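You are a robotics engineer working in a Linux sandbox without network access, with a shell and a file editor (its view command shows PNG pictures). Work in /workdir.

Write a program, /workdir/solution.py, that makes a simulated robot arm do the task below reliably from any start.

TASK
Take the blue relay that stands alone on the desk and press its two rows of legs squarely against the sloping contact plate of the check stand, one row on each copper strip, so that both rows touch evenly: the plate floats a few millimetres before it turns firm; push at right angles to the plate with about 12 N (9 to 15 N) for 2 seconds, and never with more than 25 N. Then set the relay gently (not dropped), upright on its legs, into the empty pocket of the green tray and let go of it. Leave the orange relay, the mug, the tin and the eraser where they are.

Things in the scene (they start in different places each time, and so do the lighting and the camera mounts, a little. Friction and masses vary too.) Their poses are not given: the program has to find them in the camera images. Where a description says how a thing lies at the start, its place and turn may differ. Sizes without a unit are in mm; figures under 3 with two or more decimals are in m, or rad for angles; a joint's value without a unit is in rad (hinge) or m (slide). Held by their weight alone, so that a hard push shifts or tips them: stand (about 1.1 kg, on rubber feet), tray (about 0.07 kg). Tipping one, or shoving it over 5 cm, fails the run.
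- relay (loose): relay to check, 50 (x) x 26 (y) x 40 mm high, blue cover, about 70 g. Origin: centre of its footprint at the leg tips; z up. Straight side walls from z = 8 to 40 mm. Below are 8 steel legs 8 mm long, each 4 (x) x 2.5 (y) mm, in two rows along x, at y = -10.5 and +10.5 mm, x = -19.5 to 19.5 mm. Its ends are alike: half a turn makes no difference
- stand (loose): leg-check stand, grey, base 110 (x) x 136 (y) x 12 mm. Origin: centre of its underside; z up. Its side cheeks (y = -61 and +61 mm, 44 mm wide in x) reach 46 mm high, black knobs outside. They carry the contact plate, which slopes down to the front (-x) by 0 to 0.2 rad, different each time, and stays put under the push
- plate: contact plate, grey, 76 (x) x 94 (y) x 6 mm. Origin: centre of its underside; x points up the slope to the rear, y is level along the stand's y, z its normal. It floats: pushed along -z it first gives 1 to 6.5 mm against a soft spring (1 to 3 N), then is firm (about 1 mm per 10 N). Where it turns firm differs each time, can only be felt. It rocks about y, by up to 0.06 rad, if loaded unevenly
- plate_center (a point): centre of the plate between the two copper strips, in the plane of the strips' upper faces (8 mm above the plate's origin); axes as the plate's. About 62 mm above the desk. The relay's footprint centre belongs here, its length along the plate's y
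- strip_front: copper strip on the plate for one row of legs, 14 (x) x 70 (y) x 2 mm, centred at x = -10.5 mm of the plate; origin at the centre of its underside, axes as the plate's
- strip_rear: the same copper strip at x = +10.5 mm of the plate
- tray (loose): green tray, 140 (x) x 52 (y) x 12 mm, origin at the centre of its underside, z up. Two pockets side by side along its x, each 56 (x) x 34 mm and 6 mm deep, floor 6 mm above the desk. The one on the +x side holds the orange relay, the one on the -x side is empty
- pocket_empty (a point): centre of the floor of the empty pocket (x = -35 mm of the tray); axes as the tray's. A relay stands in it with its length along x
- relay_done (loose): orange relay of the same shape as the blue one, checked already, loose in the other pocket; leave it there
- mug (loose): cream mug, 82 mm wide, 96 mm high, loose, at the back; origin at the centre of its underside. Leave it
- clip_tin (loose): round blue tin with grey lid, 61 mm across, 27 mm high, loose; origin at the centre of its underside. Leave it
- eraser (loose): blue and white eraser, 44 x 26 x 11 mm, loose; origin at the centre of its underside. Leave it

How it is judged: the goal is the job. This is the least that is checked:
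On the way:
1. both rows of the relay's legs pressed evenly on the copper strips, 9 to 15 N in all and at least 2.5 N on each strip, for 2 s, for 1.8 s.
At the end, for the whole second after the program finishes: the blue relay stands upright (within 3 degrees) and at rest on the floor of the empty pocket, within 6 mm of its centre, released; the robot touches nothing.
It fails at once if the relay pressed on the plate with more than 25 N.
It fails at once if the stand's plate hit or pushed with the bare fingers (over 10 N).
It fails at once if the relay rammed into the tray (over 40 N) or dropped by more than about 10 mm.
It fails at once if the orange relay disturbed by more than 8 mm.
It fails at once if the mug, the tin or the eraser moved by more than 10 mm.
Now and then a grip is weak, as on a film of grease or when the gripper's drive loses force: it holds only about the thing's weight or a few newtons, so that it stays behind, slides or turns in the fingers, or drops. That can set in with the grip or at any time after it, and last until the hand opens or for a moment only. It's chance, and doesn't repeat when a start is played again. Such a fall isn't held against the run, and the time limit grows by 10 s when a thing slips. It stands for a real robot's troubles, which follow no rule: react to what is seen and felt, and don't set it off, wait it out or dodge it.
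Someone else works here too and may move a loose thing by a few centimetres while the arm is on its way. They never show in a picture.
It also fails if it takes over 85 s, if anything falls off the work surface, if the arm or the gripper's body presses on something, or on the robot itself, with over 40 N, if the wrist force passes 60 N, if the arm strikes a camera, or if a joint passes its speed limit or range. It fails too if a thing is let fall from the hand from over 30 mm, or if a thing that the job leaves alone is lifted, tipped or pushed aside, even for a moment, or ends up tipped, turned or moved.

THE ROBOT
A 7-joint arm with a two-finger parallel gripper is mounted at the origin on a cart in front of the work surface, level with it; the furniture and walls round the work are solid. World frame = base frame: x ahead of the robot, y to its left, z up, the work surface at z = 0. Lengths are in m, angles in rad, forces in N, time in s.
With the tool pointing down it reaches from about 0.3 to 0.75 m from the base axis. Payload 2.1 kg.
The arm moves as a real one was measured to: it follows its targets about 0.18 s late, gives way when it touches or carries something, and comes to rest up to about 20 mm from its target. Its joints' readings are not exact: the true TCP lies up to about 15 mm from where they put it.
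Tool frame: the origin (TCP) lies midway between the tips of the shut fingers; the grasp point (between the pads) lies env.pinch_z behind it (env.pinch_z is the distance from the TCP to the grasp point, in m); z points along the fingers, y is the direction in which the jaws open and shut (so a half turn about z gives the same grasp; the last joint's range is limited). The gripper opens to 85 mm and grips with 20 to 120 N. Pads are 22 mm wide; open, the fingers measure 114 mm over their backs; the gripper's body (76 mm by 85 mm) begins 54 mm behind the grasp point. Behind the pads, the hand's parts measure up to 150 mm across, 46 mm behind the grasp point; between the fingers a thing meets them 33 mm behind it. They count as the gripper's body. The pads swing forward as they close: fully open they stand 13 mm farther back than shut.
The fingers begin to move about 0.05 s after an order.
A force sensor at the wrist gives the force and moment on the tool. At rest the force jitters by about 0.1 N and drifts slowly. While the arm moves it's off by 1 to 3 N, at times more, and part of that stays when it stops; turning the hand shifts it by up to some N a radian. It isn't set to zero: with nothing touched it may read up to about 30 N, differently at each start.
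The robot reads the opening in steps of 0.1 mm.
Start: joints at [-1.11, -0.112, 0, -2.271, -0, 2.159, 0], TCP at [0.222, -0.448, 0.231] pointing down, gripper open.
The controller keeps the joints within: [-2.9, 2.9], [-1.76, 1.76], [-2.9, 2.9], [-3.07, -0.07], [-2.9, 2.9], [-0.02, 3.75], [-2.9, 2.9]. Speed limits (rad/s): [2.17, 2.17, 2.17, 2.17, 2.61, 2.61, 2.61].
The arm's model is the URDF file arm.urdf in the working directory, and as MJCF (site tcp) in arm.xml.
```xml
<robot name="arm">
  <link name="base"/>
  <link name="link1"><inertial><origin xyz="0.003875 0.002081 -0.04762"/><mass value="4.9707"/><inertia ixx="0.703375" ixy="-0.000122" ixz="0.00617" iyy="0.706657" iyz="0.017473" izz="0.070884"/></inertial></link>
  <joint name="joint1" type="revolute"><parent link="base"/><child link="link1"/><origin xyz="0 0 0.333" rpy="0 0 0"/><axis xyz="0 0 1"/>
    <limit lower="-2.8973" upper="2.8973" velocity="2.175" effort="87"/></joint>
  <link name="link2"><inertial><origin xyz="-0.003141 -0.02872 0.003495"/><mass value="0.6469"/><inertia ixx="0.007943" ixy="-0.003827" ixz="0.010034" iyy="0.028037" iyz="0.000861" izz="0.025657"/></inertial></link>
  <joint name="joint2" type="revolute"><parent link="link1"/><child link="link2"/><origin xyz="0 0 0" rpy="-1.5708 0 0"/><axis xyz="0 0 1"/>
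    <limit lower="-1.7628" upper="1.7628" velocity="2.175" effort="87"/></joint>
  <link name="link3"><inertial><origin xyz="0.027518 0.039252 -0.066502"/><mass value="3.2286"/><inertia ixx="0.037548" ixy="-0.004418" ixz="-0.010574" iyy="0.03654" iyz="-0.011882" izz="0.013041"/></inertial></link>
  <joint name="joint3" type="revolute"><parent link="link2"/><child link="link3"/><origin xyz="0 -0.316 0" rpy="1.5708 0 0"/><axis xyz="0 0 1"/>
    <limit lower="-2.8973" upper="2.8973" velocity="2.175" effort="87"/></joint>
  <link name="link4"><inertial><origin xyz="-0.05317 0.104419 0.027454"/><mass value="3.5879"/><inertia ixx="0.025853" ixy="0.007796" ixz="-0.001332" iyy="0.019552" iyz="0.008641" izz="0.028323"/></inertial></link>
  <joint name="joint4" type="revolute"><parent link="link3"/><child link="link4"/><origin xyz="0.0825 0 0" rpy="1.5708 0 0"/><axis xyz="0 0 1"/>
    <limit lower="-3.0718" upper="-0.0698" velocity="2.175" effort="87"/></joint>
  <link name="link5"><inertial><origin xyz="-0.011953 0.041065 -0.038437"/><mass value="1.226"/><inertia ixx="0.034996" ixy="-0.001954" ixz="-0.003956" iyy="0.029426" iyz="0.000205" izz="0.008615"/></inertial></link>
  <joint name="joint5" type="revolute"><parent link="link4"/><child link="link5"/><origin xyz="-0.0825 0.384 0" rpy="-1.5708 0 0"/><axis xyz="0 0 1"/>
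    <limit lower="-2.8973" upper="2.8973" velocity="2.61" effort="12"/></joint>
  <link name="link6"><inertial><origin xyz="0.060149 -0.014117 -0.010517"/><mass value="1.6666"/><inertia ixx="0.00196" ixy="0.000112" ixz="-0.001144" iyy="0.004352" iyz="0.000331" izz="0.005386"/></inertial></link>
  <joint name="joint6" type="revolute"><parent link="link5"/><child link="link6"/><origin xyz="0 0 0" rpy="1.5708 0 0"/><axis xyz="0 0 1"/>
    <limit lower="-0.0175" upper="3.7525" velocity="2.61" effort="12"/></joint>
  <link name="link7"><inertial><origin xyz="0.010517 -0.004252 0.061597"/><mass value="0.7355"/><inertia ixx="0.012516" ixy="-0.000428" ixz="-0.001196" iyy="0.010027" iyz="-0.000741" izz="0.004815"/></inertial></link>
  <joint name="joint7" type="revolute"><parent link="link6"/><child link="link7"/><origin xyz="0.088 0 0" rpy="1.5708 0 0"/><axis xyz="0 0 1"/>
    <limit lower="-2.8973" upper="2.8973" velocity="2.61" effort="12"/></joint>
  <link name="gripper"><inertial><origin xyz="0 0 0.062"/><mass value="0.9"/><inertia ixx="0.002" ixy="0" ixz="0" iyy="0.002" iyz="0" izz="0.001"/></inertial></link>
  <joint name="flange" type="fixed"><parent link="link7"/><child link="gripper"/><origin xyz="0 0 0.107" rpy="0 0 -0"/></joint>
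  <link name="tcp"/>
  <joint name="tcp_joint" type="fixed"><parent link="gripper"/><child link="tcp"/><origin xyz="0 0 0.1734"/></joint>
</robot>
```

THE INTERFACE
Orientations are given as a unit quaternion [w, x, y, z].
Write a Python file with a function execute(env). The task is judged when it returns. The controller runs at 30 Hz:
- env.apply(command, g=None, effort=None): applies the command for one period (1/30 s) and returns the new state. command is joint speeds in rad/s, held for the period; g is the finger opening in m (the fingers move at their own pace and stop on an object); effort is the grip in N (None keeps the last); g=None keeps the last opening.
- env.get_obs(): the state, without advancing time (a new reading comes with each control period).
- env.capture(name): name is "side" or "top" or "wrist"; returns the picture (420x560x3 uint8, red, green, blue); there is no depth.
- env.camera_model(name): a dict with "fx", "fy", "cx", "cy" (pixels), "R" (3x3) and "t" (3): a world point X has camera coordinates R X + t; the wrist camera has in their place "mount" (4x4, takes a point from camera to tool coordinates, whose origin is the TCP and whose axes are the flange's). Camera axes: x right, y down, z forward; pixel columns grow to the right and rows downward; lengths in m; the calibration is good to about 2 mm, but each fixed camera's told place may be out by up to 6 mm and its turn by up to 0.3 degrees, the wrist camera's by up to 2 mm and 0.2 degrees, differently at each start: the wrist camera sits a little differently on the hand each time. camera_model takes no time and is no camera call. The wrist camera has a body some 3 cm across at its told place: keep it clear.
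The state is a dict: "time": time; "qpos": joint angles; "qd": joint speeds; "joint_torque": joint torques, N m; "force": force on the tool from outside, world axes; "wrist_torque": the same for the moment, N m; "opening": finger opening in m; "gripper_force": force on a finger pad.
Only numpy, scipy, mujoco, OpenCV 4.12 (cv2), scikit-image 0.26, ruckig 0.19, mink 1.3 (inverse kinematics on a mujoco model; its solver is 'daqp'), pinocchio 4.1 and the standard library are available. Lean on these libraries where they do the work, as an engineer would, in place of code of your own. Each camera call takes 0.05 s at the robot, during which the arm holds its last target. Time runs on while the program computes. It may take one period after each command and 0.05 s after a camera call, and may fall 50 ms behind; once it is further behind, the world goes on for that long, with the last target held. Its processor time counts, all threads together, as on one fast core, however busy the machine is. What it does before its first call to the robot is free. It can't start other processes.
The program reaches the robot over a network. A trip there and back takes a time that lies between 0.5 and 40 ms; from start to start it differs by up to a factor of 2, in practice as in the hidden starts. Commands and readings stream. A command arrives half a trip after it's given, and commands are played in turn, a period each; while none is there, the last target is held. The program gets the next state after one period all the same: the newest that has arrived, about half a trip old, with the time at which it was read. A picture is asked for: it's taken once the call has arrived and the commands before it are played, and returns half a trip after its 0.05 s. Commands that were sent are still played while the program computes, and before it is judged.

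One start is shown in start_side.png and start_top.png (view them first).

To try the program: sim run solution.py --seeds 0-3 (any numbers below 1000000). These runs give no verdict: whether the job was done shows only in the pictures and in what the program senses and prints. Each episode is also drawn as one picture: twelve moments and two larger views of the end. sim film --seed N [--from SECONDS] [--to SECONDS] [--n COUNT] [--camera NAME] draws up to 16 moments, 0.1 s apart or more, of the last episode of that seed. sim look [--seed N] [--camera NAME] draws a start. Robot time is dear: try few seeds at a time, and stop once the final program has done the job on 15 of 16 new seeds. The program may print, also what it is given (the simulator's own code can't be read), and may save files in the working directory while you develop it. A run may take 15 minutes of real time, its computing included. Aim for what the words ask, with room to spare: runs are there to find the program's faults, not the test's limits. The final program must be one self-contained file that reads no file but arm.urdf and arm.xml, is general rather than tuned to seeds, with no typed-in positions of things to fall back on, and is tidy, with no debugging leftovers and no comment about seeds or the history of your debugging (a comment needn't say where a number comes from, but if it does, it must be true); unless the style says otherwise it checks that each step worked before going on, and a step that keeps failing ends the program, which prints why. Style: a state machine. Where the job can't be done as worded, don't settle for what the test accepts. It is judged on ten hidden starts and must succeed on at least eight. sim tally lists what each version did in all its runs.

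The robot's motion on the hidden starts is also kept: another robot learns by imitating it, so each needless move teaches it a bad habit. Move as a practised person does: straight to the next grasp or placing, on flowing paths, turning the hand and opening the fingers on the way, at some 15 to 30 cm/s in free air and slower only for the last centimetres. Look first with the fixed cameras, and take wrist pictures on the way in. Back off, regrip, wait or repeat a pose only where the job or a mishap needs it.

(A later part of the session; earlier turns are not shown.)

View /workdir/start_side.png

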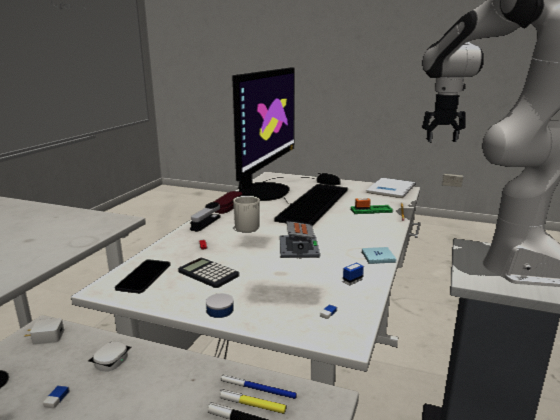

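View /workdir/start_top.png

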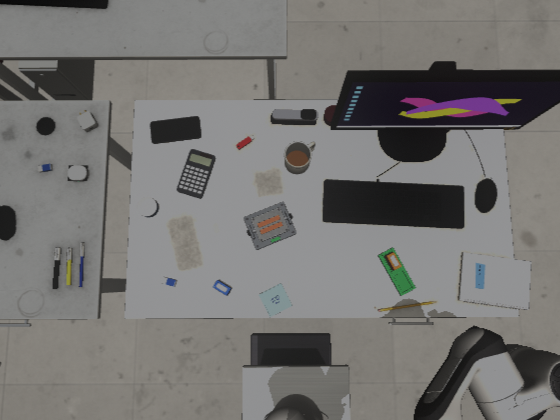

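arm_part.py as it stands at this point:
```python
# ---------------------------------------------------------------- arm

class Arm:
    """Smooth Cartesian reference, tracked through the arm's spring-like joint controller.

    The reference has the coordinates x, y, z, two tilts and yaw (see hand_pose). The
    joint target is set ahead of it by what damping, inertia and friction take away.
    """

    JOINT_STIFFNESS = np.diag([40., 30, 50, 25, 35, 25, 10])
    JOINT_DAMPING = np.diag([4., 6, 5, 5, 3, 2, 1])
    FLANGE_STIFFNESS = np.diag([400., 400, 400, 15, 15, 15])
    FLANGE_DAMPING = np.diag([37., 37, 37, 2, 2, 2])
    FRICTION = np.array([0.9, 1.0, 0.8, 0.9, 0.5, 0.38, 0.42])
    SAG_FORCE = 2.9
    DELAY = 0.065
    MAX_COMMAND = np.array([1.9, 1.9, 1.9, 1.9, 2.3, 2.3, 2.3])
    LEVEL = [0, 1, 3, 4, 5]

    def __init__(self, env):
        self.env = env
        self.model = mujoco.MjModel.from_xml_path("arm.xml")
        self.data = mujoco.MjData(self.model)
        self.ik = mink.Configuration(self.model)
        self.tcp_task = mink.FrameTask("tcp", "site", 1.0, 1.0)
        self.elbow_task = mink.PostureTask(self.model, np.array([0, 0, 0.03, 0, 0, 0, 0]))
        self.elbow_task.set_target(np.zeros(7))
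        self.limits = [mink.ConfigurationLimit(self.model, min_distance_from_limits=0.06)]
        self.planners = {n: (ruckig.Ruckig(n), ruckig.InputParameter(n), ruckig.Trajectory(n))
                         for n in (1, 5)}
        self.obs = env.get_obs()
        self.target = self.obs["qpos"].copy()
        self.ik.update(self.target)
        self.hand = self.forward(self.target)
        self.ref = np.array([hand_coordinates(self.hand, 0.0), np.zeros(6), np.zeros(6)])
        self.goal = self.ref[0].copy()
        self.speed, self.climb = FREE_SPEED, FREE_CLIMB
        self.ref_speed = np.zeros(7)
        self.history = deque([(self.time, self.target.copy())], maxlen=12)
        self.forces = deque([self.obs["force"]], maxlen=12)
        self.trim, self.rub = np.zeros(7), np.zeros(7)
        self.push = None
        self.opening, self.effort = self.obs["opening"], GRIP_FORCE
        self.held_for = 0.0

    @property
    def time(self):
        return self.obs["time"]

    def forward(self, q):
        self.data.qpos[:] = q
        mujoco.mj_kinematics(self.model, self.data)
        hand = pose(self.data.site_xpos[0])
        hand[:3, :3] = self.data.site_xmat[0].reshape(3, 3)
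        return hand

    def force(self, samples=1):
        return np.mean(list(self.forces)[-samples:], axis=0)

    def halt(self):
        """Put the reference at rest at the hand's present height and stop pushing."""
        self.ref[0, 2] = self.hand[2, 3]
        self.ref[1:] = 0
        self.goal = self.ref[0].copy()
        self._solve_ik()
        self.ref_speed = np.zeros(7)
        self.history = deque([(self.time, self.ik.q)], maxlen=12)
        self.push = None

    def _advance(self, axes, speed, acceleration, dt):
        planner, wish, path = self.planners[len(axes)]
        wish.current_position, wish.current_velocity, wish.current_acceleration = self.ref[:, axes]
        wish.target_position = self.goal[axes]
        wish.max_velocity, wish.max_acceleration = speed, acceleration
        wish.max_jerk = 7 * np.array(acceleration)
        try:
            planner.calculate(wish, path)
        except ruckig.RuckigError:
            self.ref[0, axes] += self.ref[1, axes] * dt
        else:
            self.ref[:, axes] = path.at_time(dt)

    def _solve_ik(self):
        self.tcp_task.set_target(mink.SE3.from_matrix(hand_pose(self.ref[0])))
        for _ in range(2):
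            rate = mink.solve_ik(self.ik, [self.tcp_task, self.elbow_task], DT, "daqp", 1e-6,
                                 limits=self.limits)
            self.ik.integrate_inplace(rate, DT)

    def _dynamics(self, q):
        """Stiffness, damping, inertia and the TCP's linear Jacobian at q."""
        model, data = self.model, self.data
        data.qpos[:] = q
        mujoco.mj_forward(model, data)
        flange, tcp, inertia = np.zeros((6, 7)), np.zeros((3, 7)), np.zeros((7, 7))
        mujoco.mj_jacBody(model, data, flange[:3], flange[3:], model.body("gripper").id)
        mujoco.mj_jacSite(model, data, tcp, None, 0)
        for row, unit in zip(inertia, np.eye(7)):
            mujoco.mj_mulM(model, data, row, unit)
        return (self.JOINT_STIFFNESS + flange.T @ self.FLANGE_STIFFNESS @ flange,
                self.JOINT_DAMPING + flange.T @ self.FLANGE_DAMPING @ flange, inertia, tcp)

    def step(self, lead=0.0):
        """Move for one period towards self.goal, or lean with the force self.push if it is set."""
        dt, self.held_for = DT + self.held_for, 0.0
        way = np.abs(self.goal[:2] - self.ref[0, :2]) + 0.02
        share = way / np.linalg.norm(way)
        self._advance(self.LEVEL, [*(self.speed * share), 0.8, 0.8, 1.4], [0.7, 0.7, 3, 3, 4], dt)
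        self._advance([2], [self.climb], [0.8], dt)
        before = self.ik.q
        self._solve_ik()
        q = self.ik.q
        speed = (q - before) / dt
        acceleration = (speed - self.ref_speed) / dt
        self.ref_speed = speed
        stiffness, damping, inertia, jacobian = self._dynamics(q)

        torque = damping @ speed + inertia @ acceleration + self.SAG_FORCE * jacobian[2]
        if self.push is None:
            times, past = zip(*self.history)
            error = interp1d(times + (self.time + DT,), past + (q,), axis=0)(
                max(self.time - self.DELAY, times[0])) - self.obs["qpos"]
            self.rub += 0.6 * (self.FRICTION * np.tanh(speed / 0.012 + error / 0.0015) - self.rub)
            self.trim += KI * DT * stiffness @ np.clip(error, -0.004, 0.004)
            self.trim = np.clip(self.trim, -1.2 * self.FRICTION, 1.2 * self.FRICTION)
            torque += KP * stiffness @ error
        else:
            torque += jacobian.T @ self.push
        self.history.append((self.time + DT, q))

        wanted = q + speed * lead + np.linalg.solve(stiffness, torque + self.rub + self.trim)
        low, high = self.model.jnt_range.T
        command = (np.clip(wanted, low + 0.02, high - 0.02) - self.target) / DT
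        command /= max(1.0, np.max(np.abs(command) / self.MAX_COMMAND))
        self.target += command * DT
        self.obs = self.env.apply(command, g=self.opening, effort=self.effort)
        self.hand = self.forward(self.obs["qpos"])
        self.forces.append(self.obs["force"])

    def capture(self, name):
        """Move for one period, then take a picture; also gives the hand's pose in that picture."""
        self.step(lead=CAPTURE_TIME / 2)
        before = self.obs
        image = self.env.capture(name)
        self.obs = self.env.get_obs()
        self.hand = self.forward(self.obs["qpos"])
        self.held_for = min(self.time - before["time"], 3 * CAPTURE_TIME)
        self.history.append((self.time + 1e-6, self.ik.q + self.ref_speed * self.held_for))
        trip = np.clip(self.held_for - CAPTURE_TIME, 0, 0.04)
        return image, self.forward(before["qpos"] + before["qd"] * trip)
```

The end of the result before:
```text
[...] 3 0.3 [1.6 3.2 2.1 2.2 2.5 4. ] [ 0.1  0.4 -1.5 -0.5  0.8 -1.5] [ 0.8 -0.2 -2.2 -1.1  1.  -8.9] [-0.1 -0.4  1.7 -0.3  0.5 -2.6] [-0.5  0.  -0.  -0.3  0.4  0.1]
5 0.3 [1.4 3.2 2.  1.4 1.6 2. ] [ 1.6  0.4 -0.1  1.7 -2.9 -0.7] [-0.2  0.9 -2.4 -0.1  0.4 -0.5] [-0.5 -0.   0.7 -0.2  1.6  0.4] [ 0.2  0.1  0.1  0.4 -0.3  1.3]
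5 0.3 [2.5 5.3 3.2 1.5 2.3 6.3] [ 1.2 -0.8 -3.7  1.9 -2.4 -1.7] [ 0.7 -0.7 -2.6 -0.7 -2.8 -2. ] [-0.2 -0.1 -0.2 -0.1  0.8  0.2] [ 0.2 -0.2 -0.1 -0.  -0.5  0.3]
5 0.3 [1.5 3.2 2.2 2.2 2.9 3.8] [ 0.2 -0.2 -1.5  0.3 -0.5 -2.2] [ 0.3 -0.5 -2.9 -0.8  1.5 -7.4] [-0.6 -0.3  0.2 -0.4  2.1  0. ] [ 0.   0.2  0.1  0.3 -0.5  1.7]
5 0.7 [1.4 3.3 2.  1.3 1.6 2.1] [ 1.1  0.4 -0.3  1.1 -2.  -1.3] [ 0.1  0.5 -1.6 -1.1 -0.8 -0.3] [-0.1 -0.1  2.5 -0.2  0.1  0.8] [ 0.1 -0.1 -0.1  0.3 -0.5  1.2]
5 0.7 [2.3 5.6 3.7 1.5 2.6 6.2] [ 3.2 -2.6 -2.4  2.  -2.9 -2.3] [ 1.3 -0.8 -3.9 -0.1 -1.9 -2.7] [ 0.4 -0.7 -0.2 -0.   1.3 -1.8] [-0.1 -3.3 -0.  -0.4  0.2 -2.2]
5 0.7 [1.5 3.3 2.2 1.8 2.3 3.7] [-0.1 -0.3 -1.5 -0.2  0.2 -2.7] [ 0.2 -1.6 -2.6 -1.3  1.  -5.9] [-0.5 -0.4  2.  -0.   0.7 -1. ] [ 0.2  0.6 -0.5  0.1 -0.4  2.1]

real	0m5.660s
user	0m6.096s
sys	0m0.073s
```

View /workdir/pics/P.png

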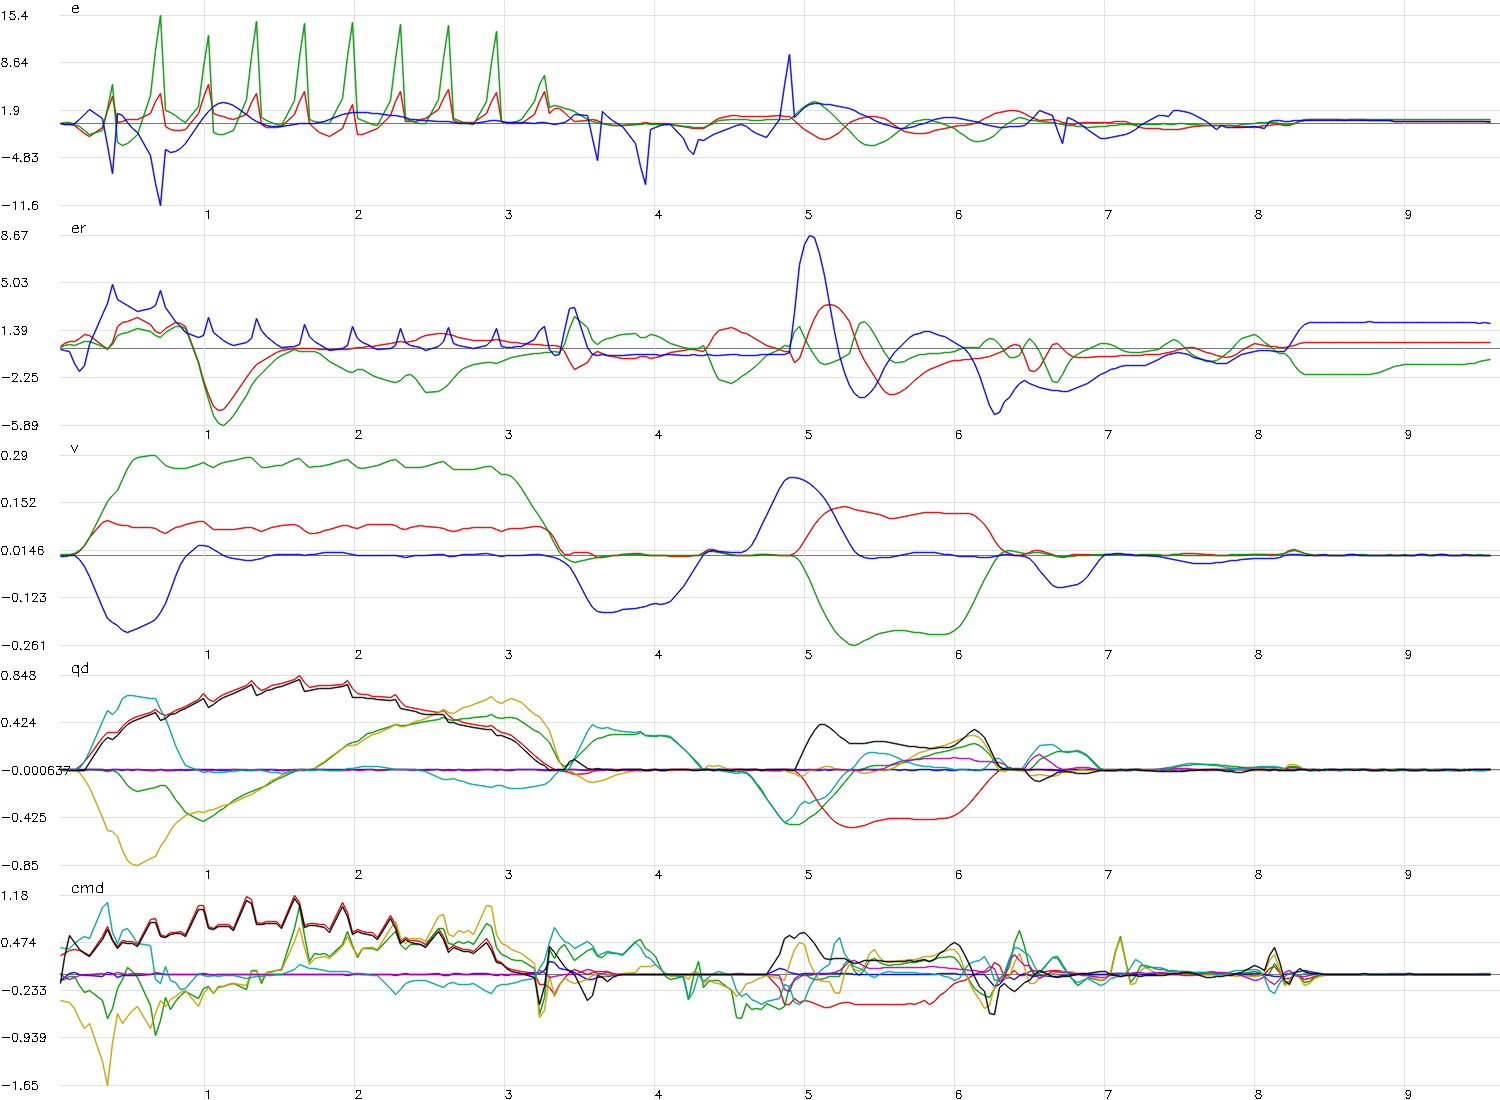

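```bash
cd /workdir; cat > part_a.py <<'E'
"""Check the blue relay on the contact plate, then set it into the tray's empty pocket.

The fixed cameras give rough places. On the way in, the wrist camera measures the goal and
the relay in the fingers, by fitting boxes to coloured outlines; both are seen by the same
camera, so the errors of the joint readings and of the camera's mount drop out.
Poses are 4x4 matrices; lengths are in m, except for the arguments of box().
"""
import itertools
from collections import deque
from dataclasses import dataclass
from enum import Enum, auto

import cv2
import mink
import mujoco
import numpy as np
import ruckig
from scipy.interpolate import interp1d
from scipy.optimize import least_squares

DT = 1 / 30
CAPTURE_TIME = 0.05
TIME_LIMIT = 82.0
UP = np.array([0.0, 0.0, 1.0])

FREE_SPEED, FREE_CLIMB, CREEP = 0.28, 0.2, 0.015
GRIP_FORCE = 60.0
PRESS_FORCE, PRESS_TIME = 12.0, 2.1

RELAY_SIZE = np.array([0.050, 0.026, 0.040])
PLATE_HEIGHT = 0.062
GRASP_HEIGHT = 0.018        # TCP above the leg tips: the fingers clear the plate even after a slip
CARRY_HEIGHT = 0.105        # leg tips above the desk: clears the stand and the mug
OPEN_MARGIN = 0.032         # the jaws open by this much more than the thing's width


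# ---------------------------------------------------------------- geometry

def pose(position=(0, 0, 0), turn=(0, 0, 0)):
    matrix = np.eye(4)
    matrix[:3, :3] = cv2.Rodrigues(np.array(turn, float))[0]
    matrix[:3, 3] = position
    return matrix


def transform(matrix, points):
    return points @ matrix[:3, :3].T + matrix[:3, 3]


def turn_of(matrix):
    return cv2.Rodrigues(matrix[:3, :3])[0].ravel()


def yaw_of(matrix):
    return np.arctan2(matrix[1, 0], matrix[0, 0])


def wrap(angle, period=2 * np.pi):
    return (angle + period / 2) % period - period / 2


HALF_TURN = pose(turn=(0, 0, np.pi))
POINT_DOWN = pose(turn=(np.pi, 0, 0))
POCKET_IN_TRAY = pose((-0.035, 0, 0.006))
RELAY_IN_PLATE = pose(turn=(0, 0, np.pi / 2))
HAND_IN_RELAY = pose((0, 0, GRASP_HEIGHT)) @ POINT_DOWN


def hand_pose(c):
    """Pose for the coordinates x, y, z, tilt about world x, tilt about world y, yaw."""
    return pose(c[:3], (c[3], c[4], 0)) @ pose(turn=(0, 0, c[5])) @ POINT_DOWN


def hand_coordinates(hand, near_yaw):
    back = -hand[:3, 2]
    tilt = np.cross(UP, back) / np.sinc(np.arccos(np.clip(back[2], -1, 1)) / np.pi)
    yaw = yaw_of(pose(turn=-tilt) @ hand)
    return np.r_[hand[:3, 3], tilt[:2], near_yaw + wrap(yaw - near_yaw)]


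def box(low, high, bevel=0.0):
    """Corner points of a box given in mm."""
    signs = np.array(list(itertools.product((-1, 1), repeat=3)))
    corners = (np.add(low, high) + signs * np.subtract(high, low)) / 2
    if bevel:
        corners = np.vstack([corners - signs * (1 - axis) * bevel for axis in np.eye(3)])
    return corners / 1000


def finger_boxes(opening):
    """The room that the fingers take, in the tool frame."""
    gap, tip = 500 * opening, -13 * (opening / 0.085) ** 2
    return [box((-x, side * (gap - 1.5), top), (x, side * (gap + y), bottom))
            for side in (-1, 1)
            for x, y, top, bottom in ((13, 12, -45, tip + 2), (20, 45, -70, tip - 32))]


# ---------------------------------------------------------------- vision

@dataclass(frozen=True)
class Look:
    """A thing's coloured parts as convex shapes, and how their colour is told from the rest."""
    parts: list
    hues: tuple
    saturation: int
    contrast: tuple     # weights of red, green and blue that make the colour stand out


COVER = box((-24.5, -12.6, 14), (24.5, 12.6, 40), 1.2)
RELAY_BODY = box((-25, -13, 0), (25, 13, 40))
RELAY = Look([COVER], (105, 124), 110, (-0.5, -0.5, 1))
STRIPS = Look([box((x - 7, -35, -2), (x + 7, 35, 0)) for x in (-10.5, 10.5)],
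              (2, 17), 90, (1, -0.5, -0.5))
TRAY = Look([box((-70, -26, 0), (70, 26, 12), 0.5)], (50, 82), 85, (-0.5, 1, -0.5))
ORANGE_IN_TRAY = box((8, -16, 6), (62, 16, 46))


def outside(corners, pixels):
    """Signed distance of pixels from the convex hull of corners."""
    start = corners[cv2.convexHull(corners.astype(np.float32), returnPoints=False)[:, 0]]
    side = np.concatenate([start[1:], start[:1]]) - start
    normal = side[:, ::-1] * (1, -1) / np.hypot(*side.T)[:, None]
    return (normal @ pixels.T - (start * normal).sum(1)[:, None]).max(0)


@dataclass
class Blob:
    """A patch of colour, with the rectangle that it covers on a level plane."""
    contour: np.ndarray
    pose: np.ndarray
    length: float
    width: float
    fill: float


class View:
    """A white-balanced picture, with its camera's place in the world."""

    def __init__(self, image, camera, hand=None):
        self.focal = np.array([camera["fx"], camera["fy"]])
        self.centre = np.array([camera["cx"], camera["cy"]])
        self.hand = hand
        if hand is None:
            self.from_world = np.vstack([np.c_[camera["R"], camera["t"]], (0, 0, 0, 1)])
        else:
            self.from_world = np.linalg.inv(hand @ camera["mount"])
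        self.to_world = np.linalg.inv(self.from_world)
        sample = image[::6, ::6].reshape(-1, 3)
        black = np.percentile(sample, 0.5)
        grey = np.maximum(np.median(sample, axis=0) - black, 1)
        gain = np.clip(grey.mean() / grey, 0.8, 1.25)
        self.rgb = cv2.transform(image, np.c_[np.diag(gain), -black * gain])
        self.hsv = cv2.cvtColor(self.rgb, cv2.COLOR_RGB2HSV)
        self.size = np.array(image.shape[1::-1])

    def project(self, points):
        local = transform(self.from_world, points)
        return local[:, :2] / np.maximum(local[:, 2:], 0.01) * self.focal + self.centre

    def on_plane(self, pixels, height):
        rays = np.c_[(pixels - self.centre) / self.focal, np.ones(len(pixels))]
        rays, eye = rays @ self.to_world[:3, :3].T, self.to_world[:3, 3]
        return eye + rays * (height - eye[2]) / rays[:, 2:]

    def in_frame(self, pixels, margin=4):
        return np.all((pixels > margin) & (pixels < self.size - 1 - margin), axis=1)

    def mask(self, look):
        return cv2.inRange(self.hsv, (look.hues[0], look.saturation, 16), (look.hues[1], 255, 255))

    def blobs(self, look, height, bridge=3):
        """Patches of the look's colour, taken to lie at the given height."""
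        mask = cv2.morphologyEx(self.mask(look), cv2.MORPH_CLOSE, np.ones((bridge, bridge), np.uint8))
        found = []
        for contour in cv2.findContours(mask, cv2.RETR_EXTERNAL, cv2.CHAIN_APPROX_NONE)[0]:
            if len(contour) < 20:
                continue
            flat = self.on_plane(contour[:, 0], height)[:, :2].astype(np.float32)
            middle, sides, degrees = cv2.minAreaRect(flat)
            if min(sides) > 0.006:
                yaw = wrap(np.radians(degrees + 90 * (sides[0] < sides[1])), np.pi)
                found.append(Blob(contour[:, 0], pose((*middle, 0), (0, 0, yaw)), max(sides),
                                  min(sides), cv2.contourArea(flat) / np.prod(sides)))
        return found

    def outline(self, blobs, look, covers=()):
        """Sub-pixel edge points of blobs, without those at the frame or at things in front."""
        points = [np.empty((0, 2))]
        steps = np.arange(-2, 3.1, 0.5, dtype=np.float32)
        for blob in blobs:
            contour = blob.contour.astype(np.float32)
            along = np.roll(contour, -3, 0) - np.roll(contour, 3, 0)
            normal = np.c_[-along[:, 1], along[:, 0]] / (np.hypot(*along.T)[:, None] + 1e-6)
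            across = contour[:, None] + normal[:, None] * steps[:, None]
            profile = cv2.remap(self.rgb, across, None, cv2.INTER_LINEAR) @ np.array(look.contrast)
            inner, outer = profile[:, :2].mean(1), profile[:, -2:].mean(1)
            share = np.clip((profile - outer[:, None]) / np.maximum(inner - outer, 1)[:, None], 0, 1)
            points.append((contour + normal * (0.5 * share.sum(1) - 2.25)[:, None])[inner - outer > 8])
        points = np.vstack(points)
        points = points[self.in_frame(points)]
        for cover in covers:
            points = points[outside(self.project(cover), points) > 4]
        return points

    def misfit(self, parts, place, points):
        return np.min([outside(self.project(transform(place, p)), points) for p in parts], axis=0)

    def fit(self, parts, points, guess, spread, tolerance=0.5):
        """The pose whose outline meets the points; spread is the guess's doubt in its own axes."""
        weight = 2 * np.sqrt(12 / len(points))

        def place(x):
            return guess @ pose(*(x * spread).reshape(2, 3))

        def residuals(x):
            error = self.misfit(parts, place(x), points) / tolerance
            return np.r_[weight * np.sign(error) * np.sqrt(np.log1p(error ** 2)), x]

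        return place(least_squares(residuals, np.zeros(6), method="lm", xtol=1e-3, ftol=1e-4,
                                   max_nfev=100).x)

    def track(self, look, points, guess, spread, drift):
        """Refine a pose, searching within drift if the thing has moved; None if nothing fits."""
        if len(points) < 60:
            return None

        def agreement(place, tolerance):
            return np.mean(np.abs(self.misfit(look.parts, place, points)) < tolerance)

        if agreement(guess, 3.0) < 0.9:
            few = points[::3]
            guess = self.fit([np.vstack(look.parts)], few, guess, drift, 12.0)
            guess = self.fit(look.parts, few, guess, drift, 2.5)
        place = self.fit(look.parts, points, guess, spread)
        return place if agreement(place, 1.5) > 0.7 else None


def distance(a, b):
    """Level distance between two poses."""
    return np.linalg.norm(a[:2, 3] - b[:2, 3])


def best_blob(blobs, length, width):
    """The blob within the arm's reach that is most like a filled rectangle of that size."""
    def mismatch(blob):
        return (abs(blob.length / length - 1) + abs(blob.width / width - 1)
                + max(0.0, 0.75 - blob.fill))

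    near = [b for b in blobs if b.pose[0, 3] > 0.25 and np.hypot(*b.pose[:2, 3]) < 0.8]
    return min((b for b in near if mismatch(b) < 0.6), key=mismatch, default=None)


def survey_relay(top):
    blob = best_blob(top.blobs(RELAY, 0.033), 0.050, 0.026)
    return None if blob is None else blob.pose


def survey_plate(top):
    """The plate's centre. Its front is the side that shows the base's green terminal."""
    blob = best_blob(top.blobs(STRIPS, PLATE_HEIGHT, bridge=5), 0.070, 0.035)
    if blob is None:
        return None
    plate = blob.pose @ pose((0, 0, PLATE_HEIGHT), (0, 0, np.pi / 2))
    return plate if plate[:2, 0] @ plate[:2, 3] > 0 else plate @ HALF_TURN


def survey_tray(top):
    """The tray, with +x towards the end that is less green: the orange relay stands there."""
    blob = best_blob(top.blobs(TRAY, 0.012), 0.139, 0.051)
    if blob is None:
        return None
    green = top.mask(TRAY)

    def greenness(tray):
        spots = np.array(list(itertools.product(np.linspace(-0.05, -0.02, 7),
                                                np.linspace(-0.01, 0.01, 5), [0.025])))
        columns, rows = np.round(top.project(transform(tray, spots))).astype(int).T
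        return green[rows, columns].mean()

    return max((blob.pose, blob.pose @ HALF_TURN), key=greenness)


E
sed -e 's/KI \* DT/2.5 * DT/; s/KP \* stiffness/0.2 * stiffness/' -e 's/max(self.time - self.DELAY, times\[0\])/max(self.time - self.DELAY - self.trip, times[0])/' -e 's/        trip = np.clip/        self.trip = np.clip/; s/before\["qd"\] \* trip/before["qd"] * self.trip/; s/^        self.held_for = 0.0/        self.held_for, self.trip = 0.0, 0.0/' arm_part.py > part_b.py
cat > part_c.py <<'E'


# ---------------------------------------------------------------- the job

class State(Enum):
    SURVEY = auto()
    REACH = auto()
    GRASP = auto()
    CARRY_TO_PLATE = auto()
    PRESS = auto()
    CARRY_TO_TRAY = auto()
    PLACE = auto()
    RELEASE = auto()
    REGRIP = auto()
    SEARCH = auto()
    DONE = auto()


class GiveUp(Exception):
    """The job can't go on."""


class Mishap(Exception):
    """A step went wrong; the job goes on in another state."""

    def __init__(self, reason, state):
        super().__init__(reason)
        self.state = state


@dataclass(frozen=True)
class Funnel:
    """Heights above a goal down to which the hand may sink as it lines up with it."""
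    clear: float        # safe anywhere near the goal
    gate: float         # passed only when lined up within the tolerance
    stop: float
    tolerance: float
    end_speed: float


ONTO_RELAY = Funnel(clear=0.06, gate=0.035, stop=0.0, tolerance=0.006, end_speed=0.06)
ONTO_PLATE = Funnel(clear=0.03, gate=0.010, stop=0.003, tolerance=0.002, end_speed=CREEP)
INTO_POCKET = Funnel(clear=0.06, gate=0.014, stop=0.003, tolerance=0.0025, end_speed=CREEP)


class Job:
    MAX_TRIES = 5

    def __init__(self, env):
        self.arm = Arm(env)
        self.cameras = {name: env.camera_model(name) for name in ("top", "wrist")}
        self.relay = self.plate = self.tray = None
        self.grip = None            # the relay in the tool frame, while it is held
        self.seen = {}              # when the wrist camera last saw each thing
        self.slope_doubt = 0.1
        self.pressed = False
        self.force_zero = np.zeros(3)

    def run(self):
        state, tries = State.SURVEY, dict.fromkeys(State, 0)
        try:
            while state is not State.DONE:
                print(f"{self.arm.time:5.1f} s  {state.name}")
                try:
                    state = getattr(self, state.name.lower())()
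                except Mishap as mishap:
                    print(f"{self.arm.time:5.1f} s    {mishap}")
                    tries[state] += 1
                    if tries[state] >= self.MAX_TRIES:
                        raise GiveUp(f"{state.name} keeps failing: {mishap}") from mishap
                    state = mishap.state
                if self.arm.time > TIME_LIMIT:
                    raise GiveUp("out of time")
            print(f"{self.arm.time:5.1f} s  done: the relay is checked and stands in the pocket")
        except GiveUp as reason:
            self.arm.halt()
            self.arm.step()
            print(f"{self.arm.time:5.1f} s  stopped: {reason}")

    # ------------------------------------------------------------ looking

    def view(self, name="wrist"):
        image, hand = self.arm.capture(name)
        return View(image, self.cameras[name], hand if name == "wrist" else None)

    def covers(self, view, held=True):
        """Shapes that hide part of a wrist picture."""
        shapes = finger_boxes(self.arm.obs["opening"])
        if held and self.grip is not None:
            shapes.append(transform(self.grip, RELAY_BODY))
        return [transform(view.hand, shape) for shape in shapes]

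    def see_relay(self, view):
        covers = self.covers(view)
        blobs = [b for b in view.blobs(RELAY, self.relay[2, 3] + 0.033)
                 if distance(b.pose, self.relay) < 0.09 and b.length > 0.04]
        for blob in sorted(blobs, key=lambda b: distance(b.pose, self.relay)):
            if not view.in_frame(blob.contour, 1).all():
                continue
            found = view.track(RELAY, view.outline([blob], RELAY, covers), self.relay,
                               spread=[0.01, 0.01, 0.005, 0.002, 0.002, 0.1],
                               drift=[0.05, 0.05, 0.005, 0.001, 0.001, 0.5])
            if found is not None:
                self.relay, self.seen["relay"] = found, self.arm.time
                return

    def see_plate(self, view):
        blobs = [b for b in view.blobs(STRIPS, self.plate[2, 3])
                 if distance(b.pose, self.plate) < 0.08 and b.width < 0.021 and b.length > 0.02]
        if len(blobs) < 2 or not all(view.in_frame(b.contour, 1).all() for b in blobs):
            return
        found = view.track(STRIPS, view.outline(blobs, STRIPS, self.covers(view)), self.plate,
                           spread=[0.01, 0.01, 0.004, 0.006, self.slope_doubt, 0.1],
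                           drift=[0.05, 0.05, 0.005, 0.001, 0.001, 0.3])
        if found is not None:
            self.plate, self.seen["plate"] = found, self.arm.time
            self.slope_doubt = max(0.3 * self.slope_doubt, 0.008)

    def see_tray(self, view):
        blobs = [b for b in view.blobs(TRAY, self.tray[2, 3] + 0.012)
                 if distance(b.pose, self.tray) < 0.12 and b.width > 0.035]
        end = transform(self.tray, box((-70, -26, 0), (-60, 26, 12)))
        if not view.in_frame(view.project(end)).all():
            return
        covers = self.covers(view) + [transform(self.tray, ORANGE_IN_TRAY)]
        found = view.track(TRAY, view.outline(blobs, TRAY, covers), self.tray,
                           spread=[0.01, 0.01, 0.004, 0.002, 0.002, 0.1],
                           drift=[0.05, 0.05, 0.005, 0.001, 0.001, 0.3])
        if found is not None:
            self.tray, self.seen["tray"] = found, self.arm.time

    def see_grip(self, view):
        """Measure the relay in the fingers; False if it isn't there."""
        held = view.hand @ self.grip
        expected = view.project(transform(held, COVER))
        blobs = [b for b in view.blobs(RELAY, held[2, 3] + 0.033)
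                 if outside(expected, b.contour).min() < 0]
        found = view.track(RELAY, view.outline(blobs, RELAY, self.covers(view, held=False)), held,
                           spread=[0.002, 0.001, 0.002, 0.001, 0.004, 0.002],
                           drift=[0.01, 0.001, 0.02, 0.001, 0.1, 0.002])
        if found is not None:
            self.grip = np.linalg.inv(view.hand) @ found
        return found is not None

    # ------------------------------------------------------------ moving

    def facing(self, place):
        """Of a pose and its half turn, the one that needs less turning of the wrist."""
        yaw = self.arm.ref[0, 5]
        return min((place, place @ HALF_TURN), key=lambda p: abs(self.yaw_for(p) - yaw))

    @staticmethod
    def yaw_for(hand):
        """The hand's yaw, counted so that the last joint is nearest the middle of its range."""
        bearing = np.arctan2(hand[1, 3], hand[0, 3])
        return bearing + wrap(hand_coordinates(hand, 0.0)[5] - bearing)

    def approach(self, name, see, goal, funnel, cruise, depart):
        """Fly to the hand pose goal() and sink along its axis, watching on the way.

        The hand rises to the height depart before it travels, and travels at the height cruise.
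        """
        arm = self.arm
        start, pictured = arm.time, -np.inf
        self.seen.pop(name, None)
        while True:
            hand = goal()
            aim = hand_coordinates(hand, self.yaw_for(hand))
            height = arm.ref[0, 2] - aim[2]
            lean = hand[:2, 2] / hand[2, 2]
            now = hand_coordinates(arm.hand, aim[5])
            gap = now[2] - aim[2]
            miss = (np.linalg.norm(now[:2] - aim[:2] - lean * np.clip(gap, 0, funnel.clear))
                    + 0.04 * np.linalg.norm(now[3:] - aim[3:]))
            miss_soon = max(0.0, miss - 0.25 * np.linalg.norm(arm.ref[1, :2]))
            fresh = arm.time - self.seen.get(name, -np.inf) < 1.0
            committed = height < funnel.gate - 0.002
            lined_up = fresh and miss < funnel.tolerance * (2.5 if committed else 1)

            top = max(cruise - aim[2], funnel.clear)
            if lined_up and height < funnel.stop + 0.0005:
                return
            if lined_up:
                floor = funnel.stop - (0.003 if funnel.stop else 0)
            elif fresh:
                floor = np.interp(miss_soon, [funnel.tolerance, 0.02, 0.1],
                                  [funnel.gate, funnel.clear, top])
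            else:
                floor = top
            arm.goal[2] = aim[2] + floor
            if arm.ref[0, 2] > min(depart, arm.goal[2] - 0.003):
                depart = -np.inf
                arm.goal[:2] = aim[:2] + lean * np.clip(height, 0, funnel.clear)
                arm.goal[3:] = aim[3:]
            slow_zone = height + 0.12 * arm.ref[1, 2] - funnel.stop - 0.005
            arm.climb = (FREE_CLIMB if floor > height else
                         np.clip(funnel.end_speed + 4 * slow_zone, funnel.end_speed, FREE_CLIMB))

            near = np.linalg.norm(now[:2] - aim[:2]) < 0.14
            if (near or self.grip is not None) and arm.time - pictured > 0.2:
                view = self.view()
                pictured = arm.time
                if self.grip is not None:
                    self.check_grip(view)
                if near:
                    see(view)
            else:
                arm.step()
            if arm.time - start > 8:
                raise GiveUp(f"could not line up with the {name}")

    def check_grip(self, view):
        if self.arm.obs["opening"] < 0.02 or not self.see_grip(view):
            raise GiveUp("lost")

    def settle(self, seconds):
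        end = self.arm.time + seconds
        while self.arm.time < end:
            self.arm.step()

    def carry(self, name, see, spot, funnel, lift):
        """Bring the held relay to just above the pose spot()."""
        self.approach(name, see, lambda: spot() @ np.linalg.inv(self.grip), funnel,
                      CARRY_HEIGHT + GRASP_HEIGHT, self.arm.hand[2, 3] + lift)
        self.force_zero = self.arm.force(6)

    def creep(self, spot, force, depth):
        """Sink along the spot's normal until the force is felt, or else down to depth below it."""
        arm, normal = self.arm, spot[:3, 2]
        arm.speed = CREEP * np.linalg.norm(normal[:2]) * 1.5 + 0.004
        arm.climb = CREEP
        contact = (spot @ np.linalg.inv(self.grip))[:3, 3]
        try:
            while (contact - arm.hand[:3, 3]) @ normal < depth:
                arm.goal[:3] = contact + normal * (arm.ref[0, 2] - contact[2] - 0.002) / normal[2]
                arm.goal[2] = contact[2] - depth - 0.003
                arm.step()
                if (arm.force(2) - self.force_zero) @ normal > force:
                    return True
            return False
        finally:
            arm.speed = FREE_SPEED
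            arm.goal = arm.ref[0].copy()

    # ------------------------------------------------------------ states

    def survey(self):
        top = self.view("top")
        found = {"relay": survey_relay(top), "plate": survey_plate(top), "tray": survey_tray(top)}
        for name, place in found.items():
            if place is None:
                raise Mishap(f"the {name} is not to be seen", State.SURVEY)
        self.relay, self.plate, self.tray = found.values()
        return State.REACH

    def reach(self):
        self.arm.opening = RELAY_SIZE[1] + OPEN_MARGIN
        self.relay = self.facing(self.relay @ HAND_IN_RELAY) @ np.linalg.inv(HAND_IN_RELAY)
        self.approach("relay", self.see_relay, lambda: self.relay @ HAND_IN_RELAY, ONTO_RELAY,
                      0.125, -np.inf)
        return State.GRASP

    def grasp(self):
        arm = self.arm
        arm.opening = 0.0
        openings, start = deque(maxlen=3), arm.time
        while arm.time - start < 1.5:
            arm.step()
            openings.append(arm.obs["opening"])
            if len(openings) == 3 and np.ptp(openings) < 0.0003 and openings[-1] < 0.035:
                break
        if abs(arm.obs["opening"] - RELAY_SIZE[1]) > 0.004:
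            raise Mishap("the fingers did not close on the relay", State.SEARCH)
        seen = np.linalg.inv(arm.hand) @ self.relay
        self.grip = pose(seen[:3, 3] * (1, 0, 1), (0, turn_of(seen @ POINT_DOWN)[1], 0)) @ POINT_DOWN
        return State.CARRY_TO_TRAY if self.pressed else State.CARRY_TO_PLATE

    def carry_to_plate(self):
        turn = RELAY_IN_PLATE
        if abs(self.yaw_for(self.plate @ turn @ POINT_DOWN) - self.arm.ref[0, 5]) > np.pi / 2:
            turn = turn @ HALF_TURN
        self.plate_turn = turn
        self.carry("plate", self.see_plate, lambda: self.plate @ turn, ONTO_PLATE, 0.03)
        return State.PRESS

    def press(self):
        arm, normal = self.arm, self.plate[:3, 2]
        if not self.creep(self.plate @ self.plate_turn, 4.5, 0.011):
            raise GiveUp("no firm contact")
        arm.push, held, start = np.zeros(3), 0.0, arm.time
        while held < PRESS_TIME:
            force = arm.force(2) - self.force_zero
            error = PRESS_FORCE * normal - force
            along = (error @ normal) * normal
            arm.push -= DT * (3.0 * along + 1.5 * (error - along))
            arm.step()
            held = held + DT if abs(error @ normal) < 2 else 0.0
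            if arm.time - start > 6:
                raise GiveUp("force")
        print("force", arm.force(8) - self.force_zero, "normal", normal, "push", arm.push)
        for share in np.linspace(0.8, 0, 5) / np.linspace(1, 0.2, 5):
            arm.push *= share
            arm.step()
        arm.halt()
        self.pressed = True
        return State.CARRY_TO_TRAY

    def carry_to_tray(self):
        self.carry("tray", self.see_tray, lambda: self.tray @ POCKET_IN_TRAY, INTO_POCKET, 0.02)
        return State.PLACE

    def place(self):
        felt = self.creep(self.tray @ POCKET_IN_TRAY, 2.5, 0.005)
        print("placed", felt, (np.linalg.inv(self.tray @ POCKET_IN_TRAY) @ self.arm.hand @ self.grip)[:3, 3])
        self.arm.halt()
        return State.RELEASE

    def release(self):
        arm = self.arm
        self.relay, self.grip = arm.hand @ self.grip, None
        arm.opening = RELAY_SIZE[1] + OPEN_MARGIN
        while arm.obs["opening"] < 0.036:
            arm.step()
        arm.climb = FREE_CLIMB
        arm.goal[2] += 0.08
        self.settle(0.7)
        view = self.view()
        self.see_relay(view)
        self.see_tray(view)
        print((np.linalg.inv(self.tray @ POCKET_IN_TRAY) @ self.relay)[:3, 3], self.seen)
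        return State.DONE


def execute(env):
    Job(env).run()
E
cat > devtail.py <<'E'

# ======== development recorder
import pickle, time as _time
np.set_printoptions(precision=4, suppress=True, linewidth=170)
class Rec:
    def __init__(s, env): s.env=env; s.LOG=[]; s.IM=[]; s.job=None; s.pinch_z=env.pinch_z
    def get_obs(s): return s.env.get_obs()
    def camera_model(s,n): return s.env.camera_model(n)
    def state(s):
        j=s.job; return {k:(None if getattr(j,k) is None else getattr(j,k).copy()) for k in('relay','plate','tray','grip','force_zero','seen')}
    def apply(s,c,g=None,effort=None):
        o=s.env.apply(c,g=g,effort=effort); a=s.job.arm
        s.LOG.append(dict(o,qt=a.target.copy(),ref=a.ref[0].copy(),qr=a.ik.q,trim=a.trim.copy(),**s.state())); return o
    def capture(s,n):
        a=s.env.get_obs(); im=s.env.capture(n); s.IM.append((n,im,a,s.env.get_obs(),len(s.LOG))); return im
def execute(env):
    r=Rec(env); r.job=JOB(r) if 'JOB' in globals() else Job(r)
    try: r.job.run()
    finally:
        fn='d/r_%d.pkl'%(abs(r.LOG[0]['force'][0]*0+env.camera_model('top')['t'][0])*1e6); print(fn)
        pickle.dump(dict(LOG=r.LOG,IM=r.IM,cams={n:env.camera_model(n) for n in('top','side','wrist')}),open(fn,'wb'))
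E
cat > mk.sh <<'E'
cat part_a.py part_b.py part_c.py > solution.py; cat solution.py devtail.py > dev.py
E
sh mk.sh; cat > t4.py <<'E'
import pickle,glob
from solution import *
for f in sorted(glob.glob('d/p0*')):
    D=pickle.load(open(f,'rb'));v=View(*D['top'])
    print([None if p is None else (p[:2,3].round(3).tolist(),round(float(yaw_of(p)),2)) for p in(survey_relay(v),survey_plate(v),survey_tray(v))])
    print('    ',[(round(b.length*1e3),round(b.width*1e3),round(float(b.fill),2),b.pose[:2,3].round(2).tolist()) for b in v.blobs(RELAY,.033)])
E
python3 t4.py && sim run dev.py --seeds 0-1
```

```text
[([0.447, 0.268], 1.09), ([0.634, 0.048], -0.03), ([0.471, -0.206], 0.19)]
     [(22, 18, 0.92, [0.36, 0.38]), (51, 24, 0.9, [0.45, 0.27]), (88, 6, 0.65, [0.44, 0.65]), (72, 21, 0.91, [0.42, -0.55]), (23, 22, 0.76, [0.76, 0.78]), (91, 22, 0.74, [0.95, -0.18]), (37, 22, 0.51, [1.01, -0.21])]
[([0.571, 0.189], 0.7), ([0.656, 0.037], 0.51), ([0.461, -0.31], -0.57)]
     [(23, 19, 0.87, [0.37, 0.43]), (71, 21, 0.9, [0.41, -0.54]), (51, 25, 0.87, [0.57, 0.19]), (37, 8, 0.09, [0.67, 0.44]), (24, 21, 0.73, [0.75, 0.78]), (132, 28, 0.59, [0.95, -0.18])]
[([0.406, -0.227], -1.44), ([0.614, 0.124], 0.13), ([0.386, 0.365], -0.46)]
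     [(23, 19, 0.8, [0.39, 0.44]), (52, 25, 0.84, [0.41, -0.23]), (72, 24, 0.85, [0.41, -0.56]), (88, 6, 0.78, [0.43, 0.64]), (22, 21, 0.79, [0.75, 0.77]), (130, 23, 0.75, [0.96, -0.2])]
[([0.48, 0.343], -1.57), ([0.576, 0.074], -0.56), ([0.439, -0.317], 0.52)]
     [(23, 20, 0.82, [0.39, 0.45]), (71, 24, 0.83, [0.42, -0.55]), (89, 8, 0.61, [0.44, 0.64]), (52, 27, 0.89, [0.48, 0.34]), (26, 19, 0.81, [0.76, 0.77]), (77, 20, 0.55, [0.94, -0.19]), (27, 21, 0.61, [0.99, -0.21]), (24, 19, 0.04, [1.01, -0.22])]
[([0.542, 0.224], -0.99), ([0.666, 0.089], -0.02), ([0.45, -0.283], 0.59)]
     [(22, 19, 0.8, [0.38, 0.45]), (90, 8, 0.64, [0.43, 0.64]), (48, 29, 0.87, [0.54, 0.22]), (22, 21, 0.77, [0.75, 0.77]), (59, 21, 0.54, [0.92, -0.18]), (22, 21, 0.61, [0.98, -0.2]), (22, 19, 0.41, [1.01, -0.21])]
[([0.582, 0.286], -1.31), ([0.631, 0.155], -0.45), ([0.433, -0.311], 0.05)]
     [(23, 20, 0.83, [0.38, 0.41]), (88, 8, 0.66, [0.43, 0.64]), (49, 29, 0.85, [0.58, 0.29]), (22, 21, 0.78, [0.75, 0.77]), (126, 22, 0.55, [0.95, -0.19])]
[([0.432, -0.319], 0.5), ([0.665, 0.046], -0.54), ([0.528, 0.21], -0.45)]
     [(23, 19, 0.94, [0.36, 0.38]), (48, 26, 0.87, [0.43, -0.32]), (88, 8, 0.64, [0.43, 0.64]), (22, 22, 0.77, [0.75, 0.77])]
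[([0.515, -0.205], 1.53), ([0.595, 0.05], -0.42), ([0.539, 0.239], -0.01)]
     [(23, 19, 0.83, [0.41, 0.4]), (37, 14, 0.34, [0.44, -0.55]), (88, 8, 0.66, [0.43, 0.64]), (52, 27, 0.88, [0.52, -0.21]), (22, 21, 0.81, [0.76, 0.77]), (91, 20, 0.51, [0.94, -0.19]), (38, 21, 0.66, [1.0, -0.22])]
seed 0: ran (18.12 s, 0.06 s of it while the program computed)
  peaks (forces smoothed over 0.04 s; joint_speed as a share of its limit): {'wrist_N': 11.16, 'joint_speed': 0.81}
  printed:
      0.0 s  SURVEY
      0.1 s  REACH
      4.3 s  GRASP
      4.7 s  CARRY_TO_PLATE
      7.7 s  PRESS
    force [-1.9346  1.314  11.8344] normal [-0.1579  0.1053  0.9818] push [ 0.9865 -1.1739 -9.1458]
     11.1 s  CARRY_TO_TRAY
     15.6 s  PLACE
    placed True [-0.0004  0.0003  0.0015]
     15.8 s  RELEASE
    [-0.0005 -0.0001  0.0026] {'relay': 16.7583, 'plate': 7.4833, 'tray': 16.7583}
     16.8 s  done: the relay is checked and stands in the pocket
    d/r_70435.pkl
seed 1: ran (13.72 s, 0.06 s of it while the program computed)
  peaks (forces smoothed over 0.04 s; joint_speed as a share of its limit): {'wrist_N': 4.24, 'joint_speed': 0.71}
  printed:
      0.0 s  SURVEY
      0.1 s  REACH
      4.0 s  GRASP
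      4.3 s  CARRY_TO_PLATE
     12.4 s  stopped: could not line up with the plate
    d/r_65681.pkl
seed 0 drawn, picture: /workdir/pics/film_13_0.png
seed 1 drawn, picture: /workdir/pics/film_13_1.png
2 run
```

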